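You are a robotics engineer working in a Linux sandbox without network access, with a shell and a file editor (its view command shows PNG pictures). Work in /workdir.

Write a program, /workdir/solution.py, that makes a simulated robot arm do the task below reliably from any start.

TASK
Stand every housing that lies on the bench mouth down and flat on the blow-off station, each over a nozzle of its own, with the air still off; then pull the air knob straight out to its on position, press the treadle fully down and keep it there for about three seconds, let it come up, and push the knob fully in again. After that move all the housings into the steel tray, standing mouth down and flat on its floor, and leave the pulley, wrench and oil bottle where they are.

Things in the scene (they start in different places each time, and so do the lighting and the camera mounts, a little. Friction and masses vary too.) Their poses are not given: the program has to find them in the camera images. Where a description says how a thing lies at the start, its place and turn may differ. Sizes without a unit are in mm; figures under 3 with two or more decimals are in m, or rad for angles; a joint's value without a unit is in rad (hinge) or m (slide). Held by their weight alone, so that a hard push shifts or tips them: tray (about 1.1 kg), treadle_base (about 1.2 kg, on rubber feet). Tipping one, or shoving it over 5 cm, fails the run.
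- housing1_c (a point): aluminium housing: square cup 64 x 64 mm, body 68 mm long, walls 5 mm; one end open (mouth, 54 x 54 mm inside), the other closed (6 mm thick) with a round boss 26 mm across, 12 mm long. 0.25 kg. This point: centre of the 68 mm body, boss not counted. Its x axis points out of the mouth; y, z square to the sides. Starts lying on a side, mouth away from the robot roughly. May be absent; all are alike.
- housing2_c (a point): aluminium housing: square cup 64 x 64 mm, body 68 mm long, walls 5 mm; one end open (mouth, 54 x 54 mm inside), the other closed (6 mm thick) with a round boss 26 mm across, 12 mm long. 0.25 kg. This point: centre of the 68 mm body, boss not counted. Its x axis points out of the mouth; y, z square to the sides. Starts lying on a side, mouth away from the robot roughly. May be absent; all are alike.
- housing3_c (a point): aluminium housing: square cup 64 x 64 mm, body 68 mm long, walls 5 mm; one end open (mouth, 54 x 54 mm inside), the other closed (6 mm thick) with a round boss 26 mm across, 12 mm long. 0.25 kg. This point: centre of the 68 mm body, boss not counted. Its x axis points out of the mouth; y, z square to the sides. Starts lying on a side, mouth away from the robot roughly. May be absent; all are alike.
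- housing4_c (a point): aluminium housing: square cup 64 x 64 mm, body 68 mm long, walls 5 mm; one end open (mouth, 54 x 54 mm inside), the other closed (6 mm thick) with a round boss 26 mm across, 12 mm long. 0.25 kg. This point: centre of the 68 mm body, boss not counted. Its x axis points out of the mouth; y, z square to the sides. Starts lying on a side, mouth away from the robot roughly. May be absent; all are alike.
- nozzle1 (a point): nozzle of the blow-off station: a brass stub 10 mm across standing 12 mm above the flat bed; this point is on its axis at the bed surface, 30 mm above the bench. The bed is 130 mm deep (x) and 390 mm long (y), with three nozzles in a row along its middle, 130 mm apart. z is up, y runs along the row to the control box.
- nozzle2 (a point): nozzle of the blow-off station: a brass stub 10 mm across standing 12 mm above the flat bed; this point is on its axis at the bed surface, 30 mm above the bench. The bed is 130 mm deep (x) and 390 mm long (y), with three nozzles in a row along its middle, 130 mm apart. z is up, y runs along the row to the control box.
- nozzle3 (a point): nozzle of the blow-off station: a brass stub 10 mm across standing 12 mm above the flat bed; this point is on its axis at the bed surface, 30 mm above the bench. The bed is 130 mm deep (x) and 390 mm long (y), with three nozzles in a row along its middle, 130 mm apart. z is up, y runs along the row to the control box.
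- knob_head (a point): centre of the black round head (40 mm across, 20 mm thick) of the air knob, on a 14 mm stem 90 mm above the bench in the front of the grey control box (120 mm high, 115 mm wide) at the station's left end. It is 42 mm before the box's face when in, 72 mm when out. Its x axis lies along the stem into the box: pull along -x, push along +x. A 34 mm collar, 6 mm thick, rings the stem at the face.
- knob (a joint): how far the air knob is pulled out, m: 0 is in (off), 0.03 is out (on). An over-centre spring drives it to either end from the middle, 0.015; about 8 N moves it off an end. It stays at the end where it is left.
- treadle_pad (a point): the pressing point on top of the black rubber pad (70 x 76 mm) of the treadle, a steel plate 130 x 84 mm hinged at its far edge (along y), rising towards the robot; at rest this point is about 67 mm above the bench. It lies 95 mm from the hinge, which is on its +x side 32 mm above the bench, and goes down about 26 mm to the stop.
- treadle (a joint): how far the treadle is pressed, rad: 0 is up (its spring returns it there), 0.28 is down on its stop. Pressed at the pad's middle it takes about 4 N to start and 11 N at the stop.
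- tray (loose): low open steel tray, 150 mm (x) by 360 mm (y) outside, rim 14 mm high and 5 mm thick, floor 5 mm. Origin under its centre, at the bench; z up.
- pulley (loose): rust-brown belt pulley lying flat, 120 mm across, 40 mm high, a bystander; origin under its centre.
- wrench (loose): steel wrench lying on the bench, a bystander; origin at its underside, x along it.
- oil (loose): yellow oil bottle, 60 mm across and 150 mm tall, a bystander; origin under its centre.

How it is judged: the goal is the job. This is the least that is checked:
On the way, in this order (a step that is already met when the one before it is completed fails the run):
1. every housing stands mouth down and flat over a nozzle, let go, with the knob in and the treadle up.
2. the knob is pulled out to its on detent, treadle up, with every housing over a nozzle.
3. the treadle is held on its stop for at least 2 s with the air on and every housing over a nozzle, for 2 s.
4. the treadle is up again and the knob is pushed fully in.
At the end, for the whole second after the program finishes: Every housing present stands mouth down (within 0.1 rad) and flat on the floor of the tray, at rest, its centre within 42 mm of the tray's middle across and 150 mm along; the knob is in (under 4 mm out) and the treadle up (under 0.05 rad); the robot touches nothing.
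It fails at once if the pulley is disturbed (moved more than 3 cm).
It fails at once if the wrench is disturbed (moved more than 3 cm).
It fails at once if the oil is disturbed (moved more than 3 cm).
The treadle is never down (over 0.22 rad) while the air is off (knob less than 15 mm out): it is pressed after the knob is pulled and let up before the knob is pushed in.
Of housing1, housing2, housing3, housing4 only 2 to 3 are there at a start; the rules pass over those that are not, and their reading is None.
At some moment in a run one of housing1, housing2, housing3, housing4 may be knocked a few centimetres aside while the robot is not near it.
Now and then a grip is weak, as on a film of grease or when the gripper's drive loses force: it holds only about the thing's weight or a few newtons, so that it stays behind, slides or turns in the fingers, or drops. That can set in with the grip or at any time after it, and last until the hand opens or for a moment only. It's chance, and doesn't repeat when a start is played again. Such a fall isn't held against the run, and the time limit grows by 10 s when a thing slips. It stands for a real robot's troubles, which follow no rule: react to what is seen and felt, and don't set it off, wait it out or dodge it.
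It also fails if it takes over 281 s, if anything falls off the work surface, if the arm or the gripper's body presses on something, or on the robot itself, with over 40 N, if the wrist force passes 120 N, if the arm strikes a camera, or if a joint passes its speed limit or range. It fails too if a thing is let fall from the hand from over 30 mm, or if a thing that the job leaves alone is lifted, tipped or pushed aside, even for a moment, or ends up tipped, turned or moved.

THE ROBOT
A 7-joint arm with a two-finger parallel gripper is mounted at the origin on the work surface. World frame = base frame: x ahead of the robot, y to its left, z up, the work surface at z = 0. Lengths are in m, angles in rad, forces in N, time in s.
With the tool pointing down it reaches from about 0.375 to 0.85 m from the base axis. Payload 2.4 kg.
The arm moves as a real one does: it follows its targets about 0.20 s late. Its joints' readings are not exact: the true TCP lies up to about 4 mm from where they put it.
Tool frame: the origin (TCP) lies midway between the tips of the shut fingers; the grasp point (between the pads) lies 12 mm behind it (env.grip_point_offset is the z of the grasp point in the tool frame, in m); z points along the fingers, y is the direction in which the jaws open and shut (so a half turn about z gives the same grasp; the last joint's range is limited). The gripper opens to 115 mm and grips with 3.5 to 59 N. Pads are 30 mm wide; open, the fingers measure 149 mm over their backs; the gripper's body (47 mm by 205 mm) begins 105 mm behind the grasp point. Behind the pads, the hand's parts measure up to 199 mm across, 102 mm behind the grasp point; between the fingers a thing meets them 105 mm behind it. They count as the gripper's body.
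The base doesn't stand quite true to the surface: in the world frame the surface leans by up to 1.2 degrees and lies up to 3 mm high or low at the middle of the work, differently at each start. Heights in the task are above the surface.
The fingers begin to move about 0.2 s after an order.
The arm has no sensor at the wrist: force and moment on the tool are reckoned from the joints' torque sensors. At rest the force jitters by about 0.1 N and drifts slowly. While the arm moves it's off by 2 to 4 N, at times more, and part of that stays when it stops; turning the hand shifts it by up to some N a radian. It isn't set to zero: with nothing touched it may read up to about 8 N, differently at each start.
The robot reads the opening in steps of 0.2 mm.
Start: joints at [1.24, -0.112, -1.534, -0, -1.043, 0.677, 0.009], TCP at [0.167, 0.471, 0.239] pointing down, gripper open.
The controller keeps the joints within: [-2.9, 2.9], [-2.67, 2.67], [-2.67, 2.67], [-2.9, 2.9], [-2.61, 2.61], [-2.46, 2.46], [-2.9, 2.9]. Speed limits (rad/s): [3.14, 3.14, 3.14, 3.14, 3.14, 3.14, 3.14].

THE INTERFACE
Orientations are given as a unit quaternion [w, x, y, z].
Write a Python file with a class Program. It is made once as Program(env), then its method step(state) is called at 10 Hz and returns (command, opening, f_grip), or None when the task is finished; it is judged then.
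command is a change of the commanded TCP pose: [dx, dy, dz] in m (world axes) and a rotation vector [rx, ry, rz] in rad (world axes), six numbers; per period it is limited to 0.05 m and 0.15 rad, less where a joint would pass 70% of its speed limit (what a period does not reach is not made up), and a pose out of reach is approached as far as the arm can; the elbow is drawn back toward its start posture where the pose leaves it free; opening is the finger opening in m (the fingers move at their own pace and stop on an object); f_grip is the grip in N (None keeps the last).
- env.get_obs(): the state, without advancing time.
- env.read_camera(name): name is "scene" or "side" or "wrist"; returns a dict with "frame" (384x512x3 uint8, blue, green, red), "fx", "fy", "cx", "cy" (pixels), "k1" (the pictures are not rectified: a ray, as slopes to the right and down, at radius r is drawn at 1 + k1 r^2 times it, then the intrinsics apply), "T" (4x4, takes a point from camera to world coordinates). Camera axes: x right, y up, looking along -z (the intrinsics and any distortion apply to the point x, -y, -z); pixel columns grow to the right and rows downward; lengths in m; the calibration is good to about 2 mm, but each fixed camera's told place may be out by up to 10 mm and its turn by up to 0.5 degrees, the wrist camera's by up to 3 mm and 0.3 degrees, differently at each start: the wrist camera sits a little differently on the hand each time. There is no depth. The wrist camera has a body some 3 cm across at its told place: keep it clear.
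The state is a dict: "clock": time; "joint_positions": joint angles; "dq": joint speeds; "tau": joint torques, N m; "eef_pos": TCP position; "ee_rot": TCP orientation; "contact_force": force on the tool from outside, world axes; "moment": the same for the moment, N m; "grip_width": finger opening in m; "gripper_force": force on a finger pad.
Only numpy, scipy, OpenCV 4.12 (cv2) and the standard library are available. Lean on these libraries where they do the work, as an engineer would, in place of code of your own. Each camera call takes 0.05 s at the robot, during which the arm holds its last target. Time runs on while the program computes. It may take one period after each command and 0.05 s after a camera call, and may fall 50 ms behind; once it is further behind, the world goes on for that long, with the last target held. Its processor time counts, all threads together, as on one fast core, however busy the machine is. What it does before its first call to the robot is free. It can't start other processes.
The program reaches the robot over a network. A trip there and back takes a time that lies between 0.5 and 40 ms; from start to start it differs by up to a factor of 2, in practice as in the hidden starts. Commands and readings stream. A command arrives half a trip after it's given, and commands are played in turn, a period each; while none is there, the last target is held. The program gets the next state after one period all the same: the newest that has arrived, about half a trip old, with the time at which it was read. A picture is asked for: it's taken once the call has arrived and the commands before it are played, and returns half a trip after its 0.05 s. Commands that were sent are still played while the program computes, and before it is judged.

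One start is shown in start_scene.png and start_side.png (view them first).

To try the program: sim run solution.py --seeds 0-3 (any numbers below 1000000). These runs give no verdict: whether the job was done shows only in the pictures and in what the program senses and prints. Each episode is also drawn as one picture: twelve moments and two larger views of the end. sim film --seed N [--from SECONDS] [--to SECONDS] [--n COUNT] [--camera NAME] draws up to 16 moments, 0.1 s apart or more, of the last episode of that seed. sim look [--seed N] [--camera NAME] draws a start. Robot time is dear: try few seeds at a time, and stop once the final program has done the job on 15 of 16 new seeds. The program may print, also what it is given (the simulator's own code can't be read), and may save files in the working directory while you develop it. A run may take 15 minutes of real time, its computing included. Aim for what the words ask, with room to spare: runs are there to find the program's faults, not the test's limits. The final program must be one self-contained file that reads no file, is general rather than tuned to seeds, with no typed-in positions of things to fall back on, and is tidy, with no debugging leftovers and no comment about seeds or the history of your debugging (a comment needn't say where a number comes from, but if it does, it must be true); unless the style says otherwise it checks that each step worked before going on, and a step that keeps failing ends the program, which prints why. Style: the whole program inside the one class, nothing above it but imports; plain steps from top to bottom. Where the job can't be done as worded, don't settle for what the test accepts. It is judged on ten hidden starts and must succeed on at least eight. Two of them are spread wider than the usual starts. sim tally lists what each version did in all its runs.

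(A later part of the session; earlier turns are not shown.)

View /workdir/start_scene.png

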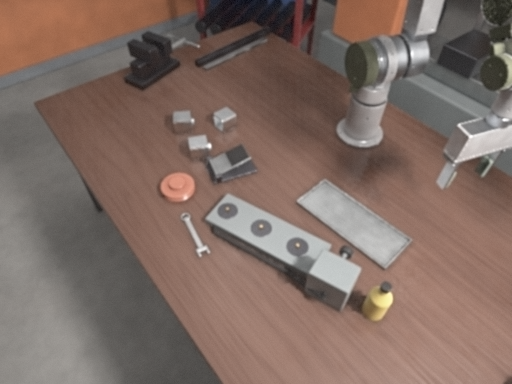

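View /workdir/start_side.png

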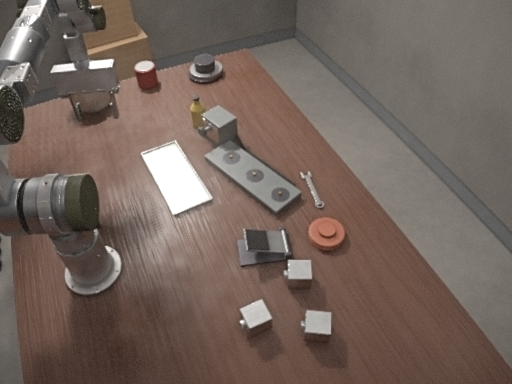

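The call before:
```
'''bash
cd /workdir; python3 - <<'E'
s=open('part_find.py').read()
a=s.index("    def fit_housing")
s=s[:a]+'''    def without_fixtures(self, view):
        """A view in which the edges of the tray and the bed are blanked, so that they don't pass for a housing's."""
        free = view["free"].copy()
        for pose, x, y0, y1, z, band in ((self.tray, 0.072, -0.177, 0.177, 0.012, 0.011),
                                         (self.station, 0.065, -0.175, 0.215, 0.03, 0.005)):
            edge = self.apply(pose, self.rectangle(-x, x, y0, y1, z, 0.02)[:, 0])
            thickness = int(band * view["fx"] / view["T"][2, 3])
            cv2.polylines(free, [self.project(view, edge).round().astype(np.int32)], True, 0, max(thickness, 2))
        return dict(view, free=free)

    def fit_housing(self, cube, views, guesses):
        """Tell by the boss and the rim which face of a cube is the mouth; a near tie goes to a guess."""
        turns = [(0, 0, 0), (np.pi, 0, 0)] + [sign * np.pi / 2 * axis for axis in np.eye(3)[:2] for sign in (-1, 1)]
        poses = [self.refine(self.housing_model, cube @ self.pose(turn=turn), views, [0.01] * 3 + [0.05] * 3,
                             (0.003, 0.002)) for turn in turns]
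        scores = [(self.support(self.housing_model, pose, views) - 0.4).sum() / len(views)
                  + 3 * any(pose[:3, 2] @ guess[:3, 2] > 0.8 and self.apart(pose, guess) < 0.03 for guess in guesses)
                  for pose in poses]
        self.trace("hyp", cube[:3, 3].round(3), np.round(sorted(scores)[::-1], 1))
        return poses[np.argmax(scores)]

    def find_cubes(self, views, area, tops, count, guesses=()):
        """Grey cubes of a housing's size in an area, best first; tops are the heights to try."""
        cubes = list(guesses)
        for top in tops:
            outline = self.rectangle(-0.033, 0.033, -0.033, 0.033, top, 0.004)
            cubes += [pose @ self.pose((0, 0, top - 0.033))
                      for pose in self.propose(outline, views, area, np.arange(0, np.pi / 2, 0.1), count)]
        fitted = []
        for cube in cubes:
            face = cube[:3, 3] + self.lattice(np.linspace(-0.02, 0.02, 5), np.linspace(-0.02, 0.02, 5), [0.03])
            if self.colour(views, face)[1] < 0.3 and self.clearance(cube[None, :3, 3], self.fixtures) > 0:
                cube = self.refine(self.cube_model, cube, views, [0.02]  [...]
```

```text
seed 1: stopped at 291.01 s: out of time (291.01 s, 7.42 s of it while the program computed)
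  peaks (forces smoothed over 0.04 s; joint_speed as a share of its limit): {'wrist_N': 30.69, 'joint_speed': 0.63}
  printed:
       6.6 s  found 2 housings
      22.6 s  the housing has moved in the fingers
     107.8 s  every housing stands over a nozzle
     119.0 s  the air is on
     131.7 s  the treadle was held on its stop for 3 s
     146.3 s  the air is off
     160.5 s  the housing has moved in the fingers
     184.7 s  the housing has moved in the fingers
     208.2 s  the housing has moved in the fingers
     226.1 s  the housing slips; putting it back
     241.6 s  the housing slips; putting it back
     273.6 s  the housing slips; putting it back
    log 5074
     288.4 s  the housing slips; putting it back
seed 1 drawn, picture: /workdir/pics/film_28_1.png
1 run
   6.6 [5] cube 0.69 [ 0.299 -0.313  0.037]
   6.6 [5] cube 0.67 [ 0.437 -0.36   0.035]
   6.6 [5] hyp [ 0.299 -0.313  0.037] [12.7  8.1  7.9  7.5  7.1  6.6]
   6.6 [5] hyp [ 0.437 -0.36   0.035] [21.9 21.  16.5 13.6 12.3 10.1]
   6.6 [5] NOTE found 2 housings
  12.6 [8] cube 0.85 [ 0.299 -0.314  0.036]
  12.6 [8] cube 0.71 [ 0.441 -0.359  0.035]
  12.6 [8] hyp [ 0.441 -0.359  0.035] [41.2 38.2 22.4 22.  19.3 17.8]
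  12.6 [8] plan 2.13 0.09 [ 0.441 -0.359  0.035] [-0.933  0.36   0.006] (array([-0.095,  0.527, -0.   ]), array(0.334)) (array([ 0.973, -0.379, -0.   ]), array(1.174)) [-0.022 -0.    -1.   ]
  14.7 [8] settle [-0.002 -0.006 -0.007] 0.018 [-0.62  0.73 -0.93 -0.06 -0.86  1.13 -0.28]
  16.7 [8] settle [ 0.     0.001 -0.002] 0.001 [-0.62  0.81 -0.95 -0.06 -0.8   1.1  -0.28]
  17.7 [9] inhand [ 0.001  0.    -0.   ] 0.002
  18.5 [10] slip0 0.39 [ 0.001  0.    -0.   ] 0.001
  18.5 [10] slip 0.47 [ 0.001  0.    -0.   ] 0.001
  22.6 [11] slip0 0.4 [ 0.001  0.    -0.   ] 0.002
  22.6 [11] slip 0.55 [-0.026  0.     0.001] 0.45
  22.6 [11] NOTE the housing has moved in the fingers
  23.9 [11] settle [ 0.004 -0.01  -0.002] 0.024 [-0.34  0.04 -1.86  0.6  -0.96  0.48 -1.9 ]
  24.4 [11] settle [ 0.003 -0.003 -0.001] 0.008 [-0.33  0.03 -1.85  0.58 -0.96  0.48 -1.88]
  24.9 [11] settle [ 0.001 -0.001 -0.001] 0.004 [-0.33  0.03 -1.85  0.58 -0.95  0.48 -1.89]
  26.1 [11] released [0.512 0.108 0.09 ] [ 0.006 -0.003  0.027] 0.06389600000000001
  31.8 [14] cube 0.66 [0.515 0.092 0.077]
  31.8 [14] cube 0.27 [0.529 0.156 0.061]
  31.8 [14] cube 0.11 [0.531 0.216 0.058]
  31.8 [14] hyp [0.515 0.092 0.077] [57.3 27.2 26.8 22.2 18.6 11.3]
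  37.2 [17] cube 0.68 [ 0.298 -0.314  0.037]
  37.2 [17] cube 0.3 [ 0.443 -0.17   0.065]
  37.2 [17] hyp [ 0.298 -0.314  0.037] [49.7 41.  15.3 11.3  7.9  7.2]
  37.2 [17] plan 10.04 0.09 [ 0.298 -0.315  0.037] [ 0.867 -0.498  0.014] (array([ 0.017, -0.009, -0.   ]), array(0.296)) (array([-0., -0., -0.]), array(-0.)) [ 0.66  -0.751  0.   ]
  38.6 [17] settle [-0.007  0.013  0.005] 0.029 [-0.81 -0.2  -1.92 -0.01 -1.    0.42 -0.28]
  39.2 [17] settle [-0.002  0.001 -0.001] 0.006 [-0.82 -0.26 -1.95  0.01 -1.02  0.41 -0.3 ]
  41.7 [18] inhand [ 0.001  0.002 -0.   ] 0.01
  42.5 [19] slip0 0.73 [ 0.  0. -0.] 0.015
  42.5 [19] slip 0.81 [ 0.  0. -0.] 0.015
  43.6 [19] settle [ 0.001 -0.003  0.   ] 0.005 [-0.84  0.02 -1.78  0.   -0.89  0.45  0.  ]
  44.1 [19] settle [0.001 0.002 0.   ] 0.005 [-0.84  0.03 -1.77 -0.   -0.89  0.45  0.01]
  44.5 [20] slip0 0.76 [ 0.  0. -0.] 0.013
  44.5 [20] slip 0.84 [ 0.  0. -0.] 0.013
  46.1 [20] released [ 0.346 -0.392  0.035] [ 0.003 -0.002  0.003] 0.064059
  51.7 [23] cube 0.64 [ 0.347 -0.391  0.035]
  51.7 [23] hyp [ 0.347 -0.391  0.035] [47.7 29.9 15.3 14.8  8.7  4.2]
  51.7 [23] plan 1.96 0.09 [ 0.347 -0.392  0.036] [ 0.661 -0.751 -0.001] (array([-0.018, -0.523, -0.   ]), array(0.001)) (array([ 0.964, -0.386, -0.   ]), array(-1.975)) [-0.022 -0.    -1.   ]
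  53.1 [23] settle [-0.001 -0.002 -0.001] 0.003 [-0.79 -0.6  -2.32 -0.06 -0.91 -0.    0.08]
  55.0 [23] settle [0.001 0.002 0.001] 0.003 [-0.8  -0.5  -2.39 -0.06 -0.81 -0.08  0.08]
  56.0 [24] inhand [ 0.     0.002 -0.   ] 0.003
  56.8 [25] slip0 0.71 [-0.  0. -0.] 0.001
  56.8 [25] slip 0.79 [-0.  0. -0.] 0.001
  61.1 [25] settle [-0.001 -0.    -0.002] 0.002 [-0.86  0.25 -1.88  0.89 -1.03  0.59  0.89]
  61.5 [26] slip0 0.74 [ 0.  0. -0.] 0.002
  61.5 [26] slip 0.82 [ 0.  0. -0.] 0.002
  63.4 [26] released [ 0.503 -0.016  0.064] [-0.001  0.004  0.   ] 0.06389600000000001
  70.5 [29] cube 0.7 [ 0.503 -0.017  0.065]
  70.5 [29] cube 0.63 [0.514 0.095 0.078]
  70.5 [29] cube 0.19 [0.444 0.01  0.067]
  70.5 [29] hyp [0.514 0.095 0.078] [51.7 17.5 13.  12.1 12.  11.8]
  70.5 [29] plan 11.71 0.09 [0.514 0.095 0.077] [0.013 0.003 1.   ] (array([ 0.62 , -0.468, -0.   ]), array(0.91)) (array([ 0.403,  0.674, -0.   ]), array(-0.54)) [ 0.387 -0.922 -0.   ]
  75.1 [29] settle [-0.     0.001  0.003] 0.002 [-0.5  -0.07 -2.13  0.83 -0.89  0.37 -1.94]
  75.6 [29] settle [ 0.001 -0.002  0.001] 0.005 [-0.5  -0.07 -2.12  0.83 -0.91  0.37 -1.93]
  76.6 [30] inhand [ 0.003  0.001 -0.001] 0.007
  77.4 [31] slip0 0.7 [ 0.001 -0.     0.   ] 0.003
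  77.4 [31] slip 0.78 [ 0.001 -0.     0.   ] 0.003
  81.6 [31] settle [-0.     0.001 -0.004] 0.022 [-0.85  0.82 -0.98  0.26 -0.88  1.2   0.35]
  82.1 [31] settle [ 0.    -0.     0.002] 0.003 [-0.85  0.83 -0.98  0.26 -0.88  1.2   0.36]
  82.5 [31] settle [ 0.    -0.     0.002] 0.003 [-0.85  0.83 -0.98  0.26 -0.88  1.2   0.37]
  82.9 [31] settle [-0.    -0.001  0.001] 0.003 [-0.85  0.83 -0.98  0.26 -0.88  1.2   0.37]
  83.0 [32] slip0 0.76 [ 0.001 -0.    -0.   ] 0.001
  83.0 [32] slip 0.84 [ 0.001 -0.    -0.   ] 0.001
  85.0 [32] released [ 0.413 -0.316  0.033] [-0.001 -0.001  0.001] 0.06389600000000001
  91.3 [35] cube 0.78 [ 0.413 -0.312  0.033]
  91.3 [35] hyp [ 0.413 -0.312  0.033] [58.7 38.9 23.  21.6 19.2 18.7]
  91.3 [35] plan 1.68 0.09 [ 0.413 -0.312  0.035] [ 0.371 -0.928 -0.007] (array([-0.359, -0.54 ,  0.   ]), array(-0.533)) (array([ 0.853, -0.326,  0.   ]), array(-1.964)) [-0.022 -0.    -1.   ]
  92.9 [35] settle [ 0.     0.001 -0.004] 0.002 [-0.11 -0.48 -2.35 -0.67 -0.9   0.17  1.34]
  95.5 [36] inhand [-0.     0.001 -0.001] 0.003
  96.3 [37] slip0 0.7 [-0.  0. -0.] 0.002
  96.3 [37] slip 0.78 [-0.  0. -0.] 0.002
 100.5 [38] slip0 0.42 [-0.  0.  0.] 0.004
 100.5 [38] slip 0.5 [-0.  0.  0.] 0.004
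 102.6 [38] released [0.507 0.114 0.064] [0.001 0.003 0.001] 0.064059
 107.8 [40] check 0.67 [0.001 0.001 0.001] 0.007
 107.8 [40] check 0.6 [0.003 0.002 0.002] 0.01
 107.8 [40] NOTE every housing stands over a nozzle
 110.5 [42] knob {0: np.float64(0.5119995789314798), 0.03: np.float64(0.056533082122282884)} [array([-0.002, -0.001, -0.001]), array([0.002, 0.   , 0.   ])]
 119.0 [44] knob {0: np.float64(0.10761187938270385), 0.03: np.float64(0.5631693656324538)} [array([-0.   ,  0.002,  0.001]), array([-0.003, -0.001, -0.001])]
 119.0 [44] NOTE the air is on
 121.7 [46] check 0.67 [ 0. -0.  0.] 0.007
 121.7 [46] check 0.61 [ 0.  0. -0.] 0.006
 123.1 [46] settle [ 0.    -0.002  0.003] 0.005 [-0.3   0.06 -1.67 -0.   -0.9   0.51 -0.  ]
 123.6 [46] settle [-0.002  0.002 -0.002] 0.005 [-0.3   0.06 -1.66 -0.01 -0.9   0.51  0.  ]
 124.1 [46] settle [-0.001  0.002 -0.002] 0.003 [-0.3   0.07 -1.66 -0.01 -0.9   0.52  0.  ]
 124.6 [46] settle [ 0.002 -0.001  0.003] 0.005 [-0.3   0.07 -1.67 -0.01 -0.9   0.51 -0.  ]
 130.6 [46] treadle 23.85443585565455 0.043913964390364275 0.05115444596746939
 131.7 [46] NOTE the treadle was held on its stop for 3 s
 134.8 [48] check 0.68 [-0. -0. -0.] 0.005
 134.8 [48] check 0.61 [-0.  0. -0.] 0.002
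 137.2 [50] knob {0: np.float64(0.10195167587742085), 0.03: np.float64(0.5502674038556838)} [array([-0.   ,  0.001,  0.   ]), array([-0.003, -0.001, -0.   ])]
 138.6 [50] settle [-0.001 -0.002 -0.   ] 0.009 [ 0.7   0.22 -1.44  0.01 -0.87  0.64  0.71]
 146.3 [52] knob {0: np.float64(0.5206596010958703), 0.03: np.float64(0.061847585372102346)} [array([-0.002, -0.001, -0.001]), array([ 0.001,  0.   , -0.   ])]
 146.3 [52] NOTE the air is off
 150.5 [55] cube 0.71 [ 0.505 -0.018  0.065]
 150.5 [55] cube 0.69 [0.51  0.112 0.063]
 150.5 [55] cube 0.31 [0.521 0.048 0.062]
 150.5 [55] hyp [ 0.505 -0.018  0.065] [44.6 40.4 27.9 24.  23.  21.6]
 150.5 [55] plan 0.11 0.09 [ 0.505 -0.018  0.064] [ 0.003 -0.03  -1.   ] (array([ 0.022,  0.117, -0.   ]), array(-0.403)) (array([ 0.109,  0.096, -0.   ]), array(-0.805)) [-0.014  0.006 -1.   ]
 152.1 [55] settle [0.001 0.001 0.001] 0.007 [-0.05  0.08 -1.58  0.02 -0.97  0.63  0.39]
 152.5 [55] settle [-0.001 -0.001 -0.001] 0.002 [-0.04  0.08 -1.58  0.02 -0.97  0.63  0.39]
 152.9 [55] settle [-0.001 -0.001 -0.001] 0.003 [-0.04  0.08 -1.58  0.02 -0.97  0.63  0.39]
 153.3 [55] settle [0.001 0.001 0.002] 0.002 [-0.05  0.08 -1.58  0.02 -0.97  0.63  0.39]
 155.5 [56] inhand [ 0.     0.001 -0.   ] 0.002
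 156.3 [57] slip0 0.54 [ 0. -0.  0.] 0.009
 156.3 [57] slip 0.62 [ 0. -0.  0.] 0.009
 159.3 [57] settle [-0.    -0.    -0.003] 0.004 [ 0.72 -0.03 -1.78  0.1  -0.98  0.51  0.7 ]
 159.7 [57] settle [ 0.001 -0.001  0.002] 0.002 [ 0.72 -0.02 -1.78  0.1  -0.97  0.51  0.7 ]
 160.1 [57] settle [0.    0.    0.002] 0.001 [ 0.72 -0.02 -1.78  0.1  -0.97  0.51  0.7 ]
 160.5 [58] slip0 0.42 [-0.001 -0.     0.001] 0.018
 160.5 [58] slip 0.6 [0.022 0.    0.011] 0.471
 160.5 [58] NOTE the housing has moved in the fingers
 162.2 [58] settle [-0.     0.001 -0.002] 0.004 [ 1.08 -0.37 -2.09 -0.3  -0.99  0.28  1.15]
 164.6 [58] released [0.319 0.336 0.038] [ 0.003  0.003 -0.005] 0.06389600000000001
 170.6 [61] cube 0.68 [0.352 0.335 0.043]
 170.6 [61] cube 0.32 [0.286 0.335 0.045]
 170.6 [61] cube 0.29 [0.402 0.22  0.038]
 170.6 [61] cube 0.26 [0.348 0.447 0.071]
 170.6 [61] cube 0.1 [0.334 0.238 0.069]
 170.6 [61] hyp [0.352 0.335 0.043] [29.6 23.4 17.4 16.4  6.3  5.5]
 175.4 [64] cube 0.65 [0.509 0.11  0.066]
 175.4 [64] cube 0.23 [0.518 0.175 0.062]
 175.4 [64] hyp [0.509 0.11  0.066] [43.1 38.6 25.8 23.4 18.  10.9]
 175.4 [64] plan 0.12 0.09 [0.509 0.111 0.065] [-0.012 -0.006 -1.   ] (array([ 0.045,  0.135, -0.   ]), array(-0.374)) (array([-0.094,  0.083, -0.   ]), array(0.96)) [-0.014  0.006 -1.   ]
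 177.0 [64] settle [0.    0.    0.002] 0.006 [ 0.18  0.14 -1.52  0.04 -0.96  0.65  0.34]
 177.4 [64] settle [-0.001 -0.001 -0.001] 0.002 [ 0.19  0.14 -1.51  0.04 -0.96  0.67  0.35]
 177.8 [64] settle [-0.001 -0.001 -0.001] 0.003 [ 0.19  0.15 -1.51  0.04 -0.96  0.67  0.35]
 178.2 [64] settle [0.001 0.001 0.002] 0.004 [ 0.19  0.14 -1.52  0.04 -0.96  0.66  0.34]
 179.8 [64] settle [-0.001 -0.    -0.001] 0.005 [ 0.18  0.19 -1.58  0.04 -0.91  0.59  0.34]
 180.8 [65] inhand [ 0.001  0.002 -0.   ] 0.004
 181.6 [66] slip0 0.53 [-0.  0.  0.] 0.001
 181.6 [66] slip 0.61 [-0.  0.  0.] 0.001
 184.3 [66] settle [ 0.001  0.001 -0.001] 0.003 [ 0.74 -0.24 -1.97 -0.08 -1.06  0.44 -0.83]
 184.7 [67] slip0 0.51 [-0.  0. -0.] 0.006
 184.7 [67] slip 0.6 [0.026 0.    0.011] 0.485
 184.7 [67] NOTE the housing has moved in the fingers
 188.3 [67] released [0.317 0.229 0.033] [ 0.     0.001 -0.01 ] 0.06389600000000001
 194.9 [70] cube 0.65 [0.311 0.272 0.043]
 194.9 [70] cube 0.51 [0.353 0.343 0.045]
 194.9 [70] cube 0.12 [0.327 0.183 0.034]
 194.9 [70] hyp [0.311 0.272 0.043] [33.1 23.1 10.1  9.6  8.   6.1]
 199.3 [73] cube 0.57 [0.351 0.336 0.044]
 199.3 [73] cube 0.57 [0.309 0.27  0.043]
 199.3 [73] cube 0.33 [0.285 0.333 0.044]
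 199.3 [73] cube 0.33 [0.284 0.333 0.045]
 199.3 [73] hyp [0.351 0.336 0.044] [27.9 16.7 12.2 10.1  2.7  2.2]
 199.3 [73] plan 0.12 0.09 [0.351 0.337 0.042] [-0.017  0.006 -1.   ] (array([-0.078,  0.099, -0.   ]), array(0.803)) (array([-0.062,  0.108, -0.   ]), array(0.635)) [-0.014  0.006 -1.   ]
 201.4 [73] settle [ 0.    -0.001  0.002] 0.003 [ 0.84  0.03 -1.68 -0.07 -0.98  0.55 -0.72]
 203.9 [74] inhand [ 0.001  0.001 -0.001] 0.005
 204.7 [75] slip0 0.54 [ 0.001  0.    -0.   ] 0.007
 204.7 [75] slip 0.62 [ 0.001  0.    -0.   ] 0.007
 206.9 [75] settle [-0.001 -0.    -0.003] 0.002 [ 1.    0.21 -1.55 -0.05 -0.9   0.61 -0.57]
 207.4 [75] settle [ 0.001 -0.     0.002] 0.002 [ 1.    0.21 -1.55 -0.05 -0.89  0.6  -0.57]
 207.8 [75] settle [-0.     0.     0.002] 0.001 [ 1.    0.21 -1.55 -0.06 -0.89  0.6  -0.57]
 208.2 [76] slip0 0.44 [ 0.001  0.    -0.   ] 0.001
 208.2 [76] slip 0.54 [0.022 0.    0.   ] 0.501
 208.2 [76] NOTE the housing has moved in the fingers
 209.6 [76] settle [ 0.001  0.001 -0.002] 0.006 [ 0.73 -0.17 -1.95  0.32 -0.87  0.27 -0.95]
 211.7 [76] released [0.317 0.441 0.045] [0.003 0.003 0.001] 0.06389600000000001
 216.7 [79] cube 0.6 [0.317 0.479 0.048]
 216.7 [79] cube 0.29 [0.395 0.313 0.069]
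 216.7 [79] hyp [0.317 0.479 0.048] [26.5 22.7 10.9  6.8  5.2  3.8]
 220.8 [82] cube 0.55 [0.31  0.267 0.043]
 220.8 [82] cube 0.27 [0.33  0.182 0.031]
 220.8 [82] cube 0.19 [0.27  0.179 0.042]
 220.8 [82] cube 0.16 [0.341 0.182 0.057]
 220.8 [82] cube 0.09 [0.297 0.383 0.063]
 220.8 [82] hyp [0.31  0.267 0.043] [28.2 15.8  1.2  0.1 -0.8 -0.8]
 220.8 [82] plan 0.12 0.09 [0.31  0.268 0.042] [-0.025  0.013 -1.   ] (array([ 0.112,  0.11 , -0.   ]), array(-0.718)) (array([ 0.109,  0.096, -0.   ]), array(-0.805)) [-0.014  0.006 -1.   ]
 222.8 [82] settle [-0.001 -0.     0.001] 0.005 [ 0.61 -0.17 -1.86  0.1  -1.07  0.5   0.61]
 225.3 [83] inhand [ 0.001  0.001 -0.   ] 0.003
 226.1 [84] slip0 0.36 [-0.  0. -0.] 0.003
 226.1 [84] slip 0.6 [0.021 0.    0.001] 0.486
 226.1 [84] NOTE the housing slips; putting it back
 227.6 [84] released [0.31  0.268 0.043] [-0.006 -0.066 -0.   ] 0.06389600000000001
 233.3 [87] cube 0.54 [0.31  0.269 0.043]
 233.3 [87] cube 0.26 [0.34  0.181 0.059]
 233.3 [87] cube 0.21 [0.327 0.182 0.038]
 233.3 [87] cube 0.08 [0.294 0.375 0.068]
 233.3 [87] hyp [0.31  0.269 0.043] [27.5 13.7  1.6 -0.5 -1.2 -3. ]
 236.6 [90] cube 0.55 [0.31  0.268 0.043]
 236.6 [90] cube 0.3 [0.283 0.181 0.042]
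 236.6 [90] cube 0.26 [0.329 0.18  0.073]
 236.6 [90] cube 0.21 [0.327 0.182 0.037]
 236.6 [90] cube 0.08 [0.294 0.375 0.067]
 236.6 [90] hyp [0.31  0.268 0.043] [27.  14.7  1.3 -0.3 -1.  -3.4]
 236.6 [90] plan 0.12 0.09 [0.31  0.269 0.042] [-0.022  0.01  -1.   ] (array([0.108, 0.109, 0.   ]), array(-0.721)) (array([ 0.109,  0.096, -0.   ]), array(-0.805)) [-0.014  0.006 -1.   ]
 240.8 [91] inhand [ 0.001  0.001 -0.   ] 0.002
 241.6 [92] slip0 0.34 [-0.  0.  0.] 0.002
 241.6 [92] slip 0.57 [ 0.022 -0.     0.001] 0.49
 241.6 [92] NOTE the housing slips; putting it back
 243.0 [92] released [0.31  0.269 0.043] [-0.006 -0.065 -0.   ] 0.06389600000000001
 248.8 [95] cube 0.5 [0.309 0.266 0.043]
 248.8 [95] cube 0.27 [0.327 0.18  0.076]
 248.8 [95] cube 0.18 [0.269 0.181 0.04 ]
 248.8 [95] cube 0.17 [0.327 0.182 0.039]
 248.8 [95] cube 0.08 [0.293 0.374 0.07 ]
 248.8 [95] hyp [0.309 0.266 0.043] [23.7  8.6  7.8  2.2  1.1 -0.5]
 252.8 [98] cube 0.62 [0.316 0.479 0.048]
 252.8 [98] cube 0.13 [0.288 0.411 0.041]
 252.8 [98] cube 0.09 [0.297 0.372 0.065]
 252.8 [98] hyp [0.316 0.479 0.048] [28.9 22.8 18.2 11.7 10.8  6.7]
 252.8 [98] plan 0.13 0.09 [0.316 0.479 0.047] [-0.033  0.165 -0.986] (array([ 0.046, -0.011,  0.   ]), array(0.588)) (array([-0.062,  0.108, -0.   ]), array(0.635)) [-0.014  0.006 -1.   ]
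 255.8 [98] settle [-0.001 -0.001 -0.001] 0.003 [ 0.96  0.19 -1.62  0.05 -0.83  0.49 -0.63]
 256.8 [99] inhand [ 0.002  0.001 -0.001] 0.003
 257.5 [100] slip0 0.61 [ 0.001 -0.     0.   ] 0.018
 257.5 [100] slip 0.69 [ 0.001 -0.     0.   ] 0.018
 258.3 [100] settle [ 0.    -0.002  0.001] 0.009 [ 1.    0.2  -1.55 -0.05 -0.9   0.59 -0.57]
 258.7 [100] settle [ 0.     0.002 -0.   ] 0.007 [ 1.01  0.21 -1.55 -0.06 -0.9   0.6  -0.57]
 259.1 [100] settle [-0.     0.002 -0.   ] 0.008 [ 1.01  0.21 -1.55 -0.06 -0.9   0.6  -0.57]
 259.5 [100] settle [ 0.001 -0.002  0.   ] 0.004 [ 1.01  0.21 -1.55 -0.05 -0.9   0.6  -0.57]
 259.6 [101] slip0 0.52 [ 0.001 -0.    -0.   ] 0.006
 259.6 [101] slip 0.6 [ 0.001 -0.    -0.   ] 0.006
 261.8 [101] released [0.316 0.438 0.042] [ 0.001 -0.    -0.002] 0.064059
 267.6 [104] cube 0.51 [0.308 0.266 0.043]
 267.6 [104] cube 0.26 [0.342 0.18  0.056]
 267.6 [104] cube 0.19 [0.32  0.368 0.055]
 267.6 [104] cube 0.18 [0.327 0.182 0.038]
 267.6 [104] hyp [0.308 0.266 0.043] [19.   8.7  5.2  2.9  0.9 -0.4]
 267.6 [104] plan 0.15 0.09 [0.309 0.266 0.042] [-0.026 -0.099 -0.995] (array([-0.158,  0.169,  0.   ]), array(0.866)) (array([-0.076,  0.099,  0.   ]), array(0.771)) [-0.014  0.006 -1.   ]
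 269.4 [104] settle [-0.     0.002  0.002] 0.009 [ 0.86 -0.1  -1.81 -0.12 -1.06  0.56 -0.7 ]
 269.8 [104] settle [-0.001 -0.001 -0.001] 0.004 [ 0.87 -0.09 -1.8  -0.13 -1.06  0.57 -0.7 ]
 270.2 [104] settle [-0.001 -0.001 -0.002] 0.005 [ 0.87 -0.09 -1.8  -0.13 -1.06  0.57 -0.7 ]
 270.6 [104] settle [0.001 0.002 0.002] 0.005 [ 0.87 -0.09 -1.81 -0.13 -1.06  0.57 -0.7 ]
 272.8 [105] inhand [-0.     0.002 -0.   ] 0.004
 273.6 [106] slip0 0.44 [-0.001  0.     0.   ] 0.011
 273.6 [106] slip 0.57 [-0.001  0.    -0.001] 0.088
 273.6 [106] NOTE the housing slips; putting it back
 275.1 [106] released [0.309 0.267 0.043] [-0.006 -0.067 -0.   ] 0.06389600000000001
```

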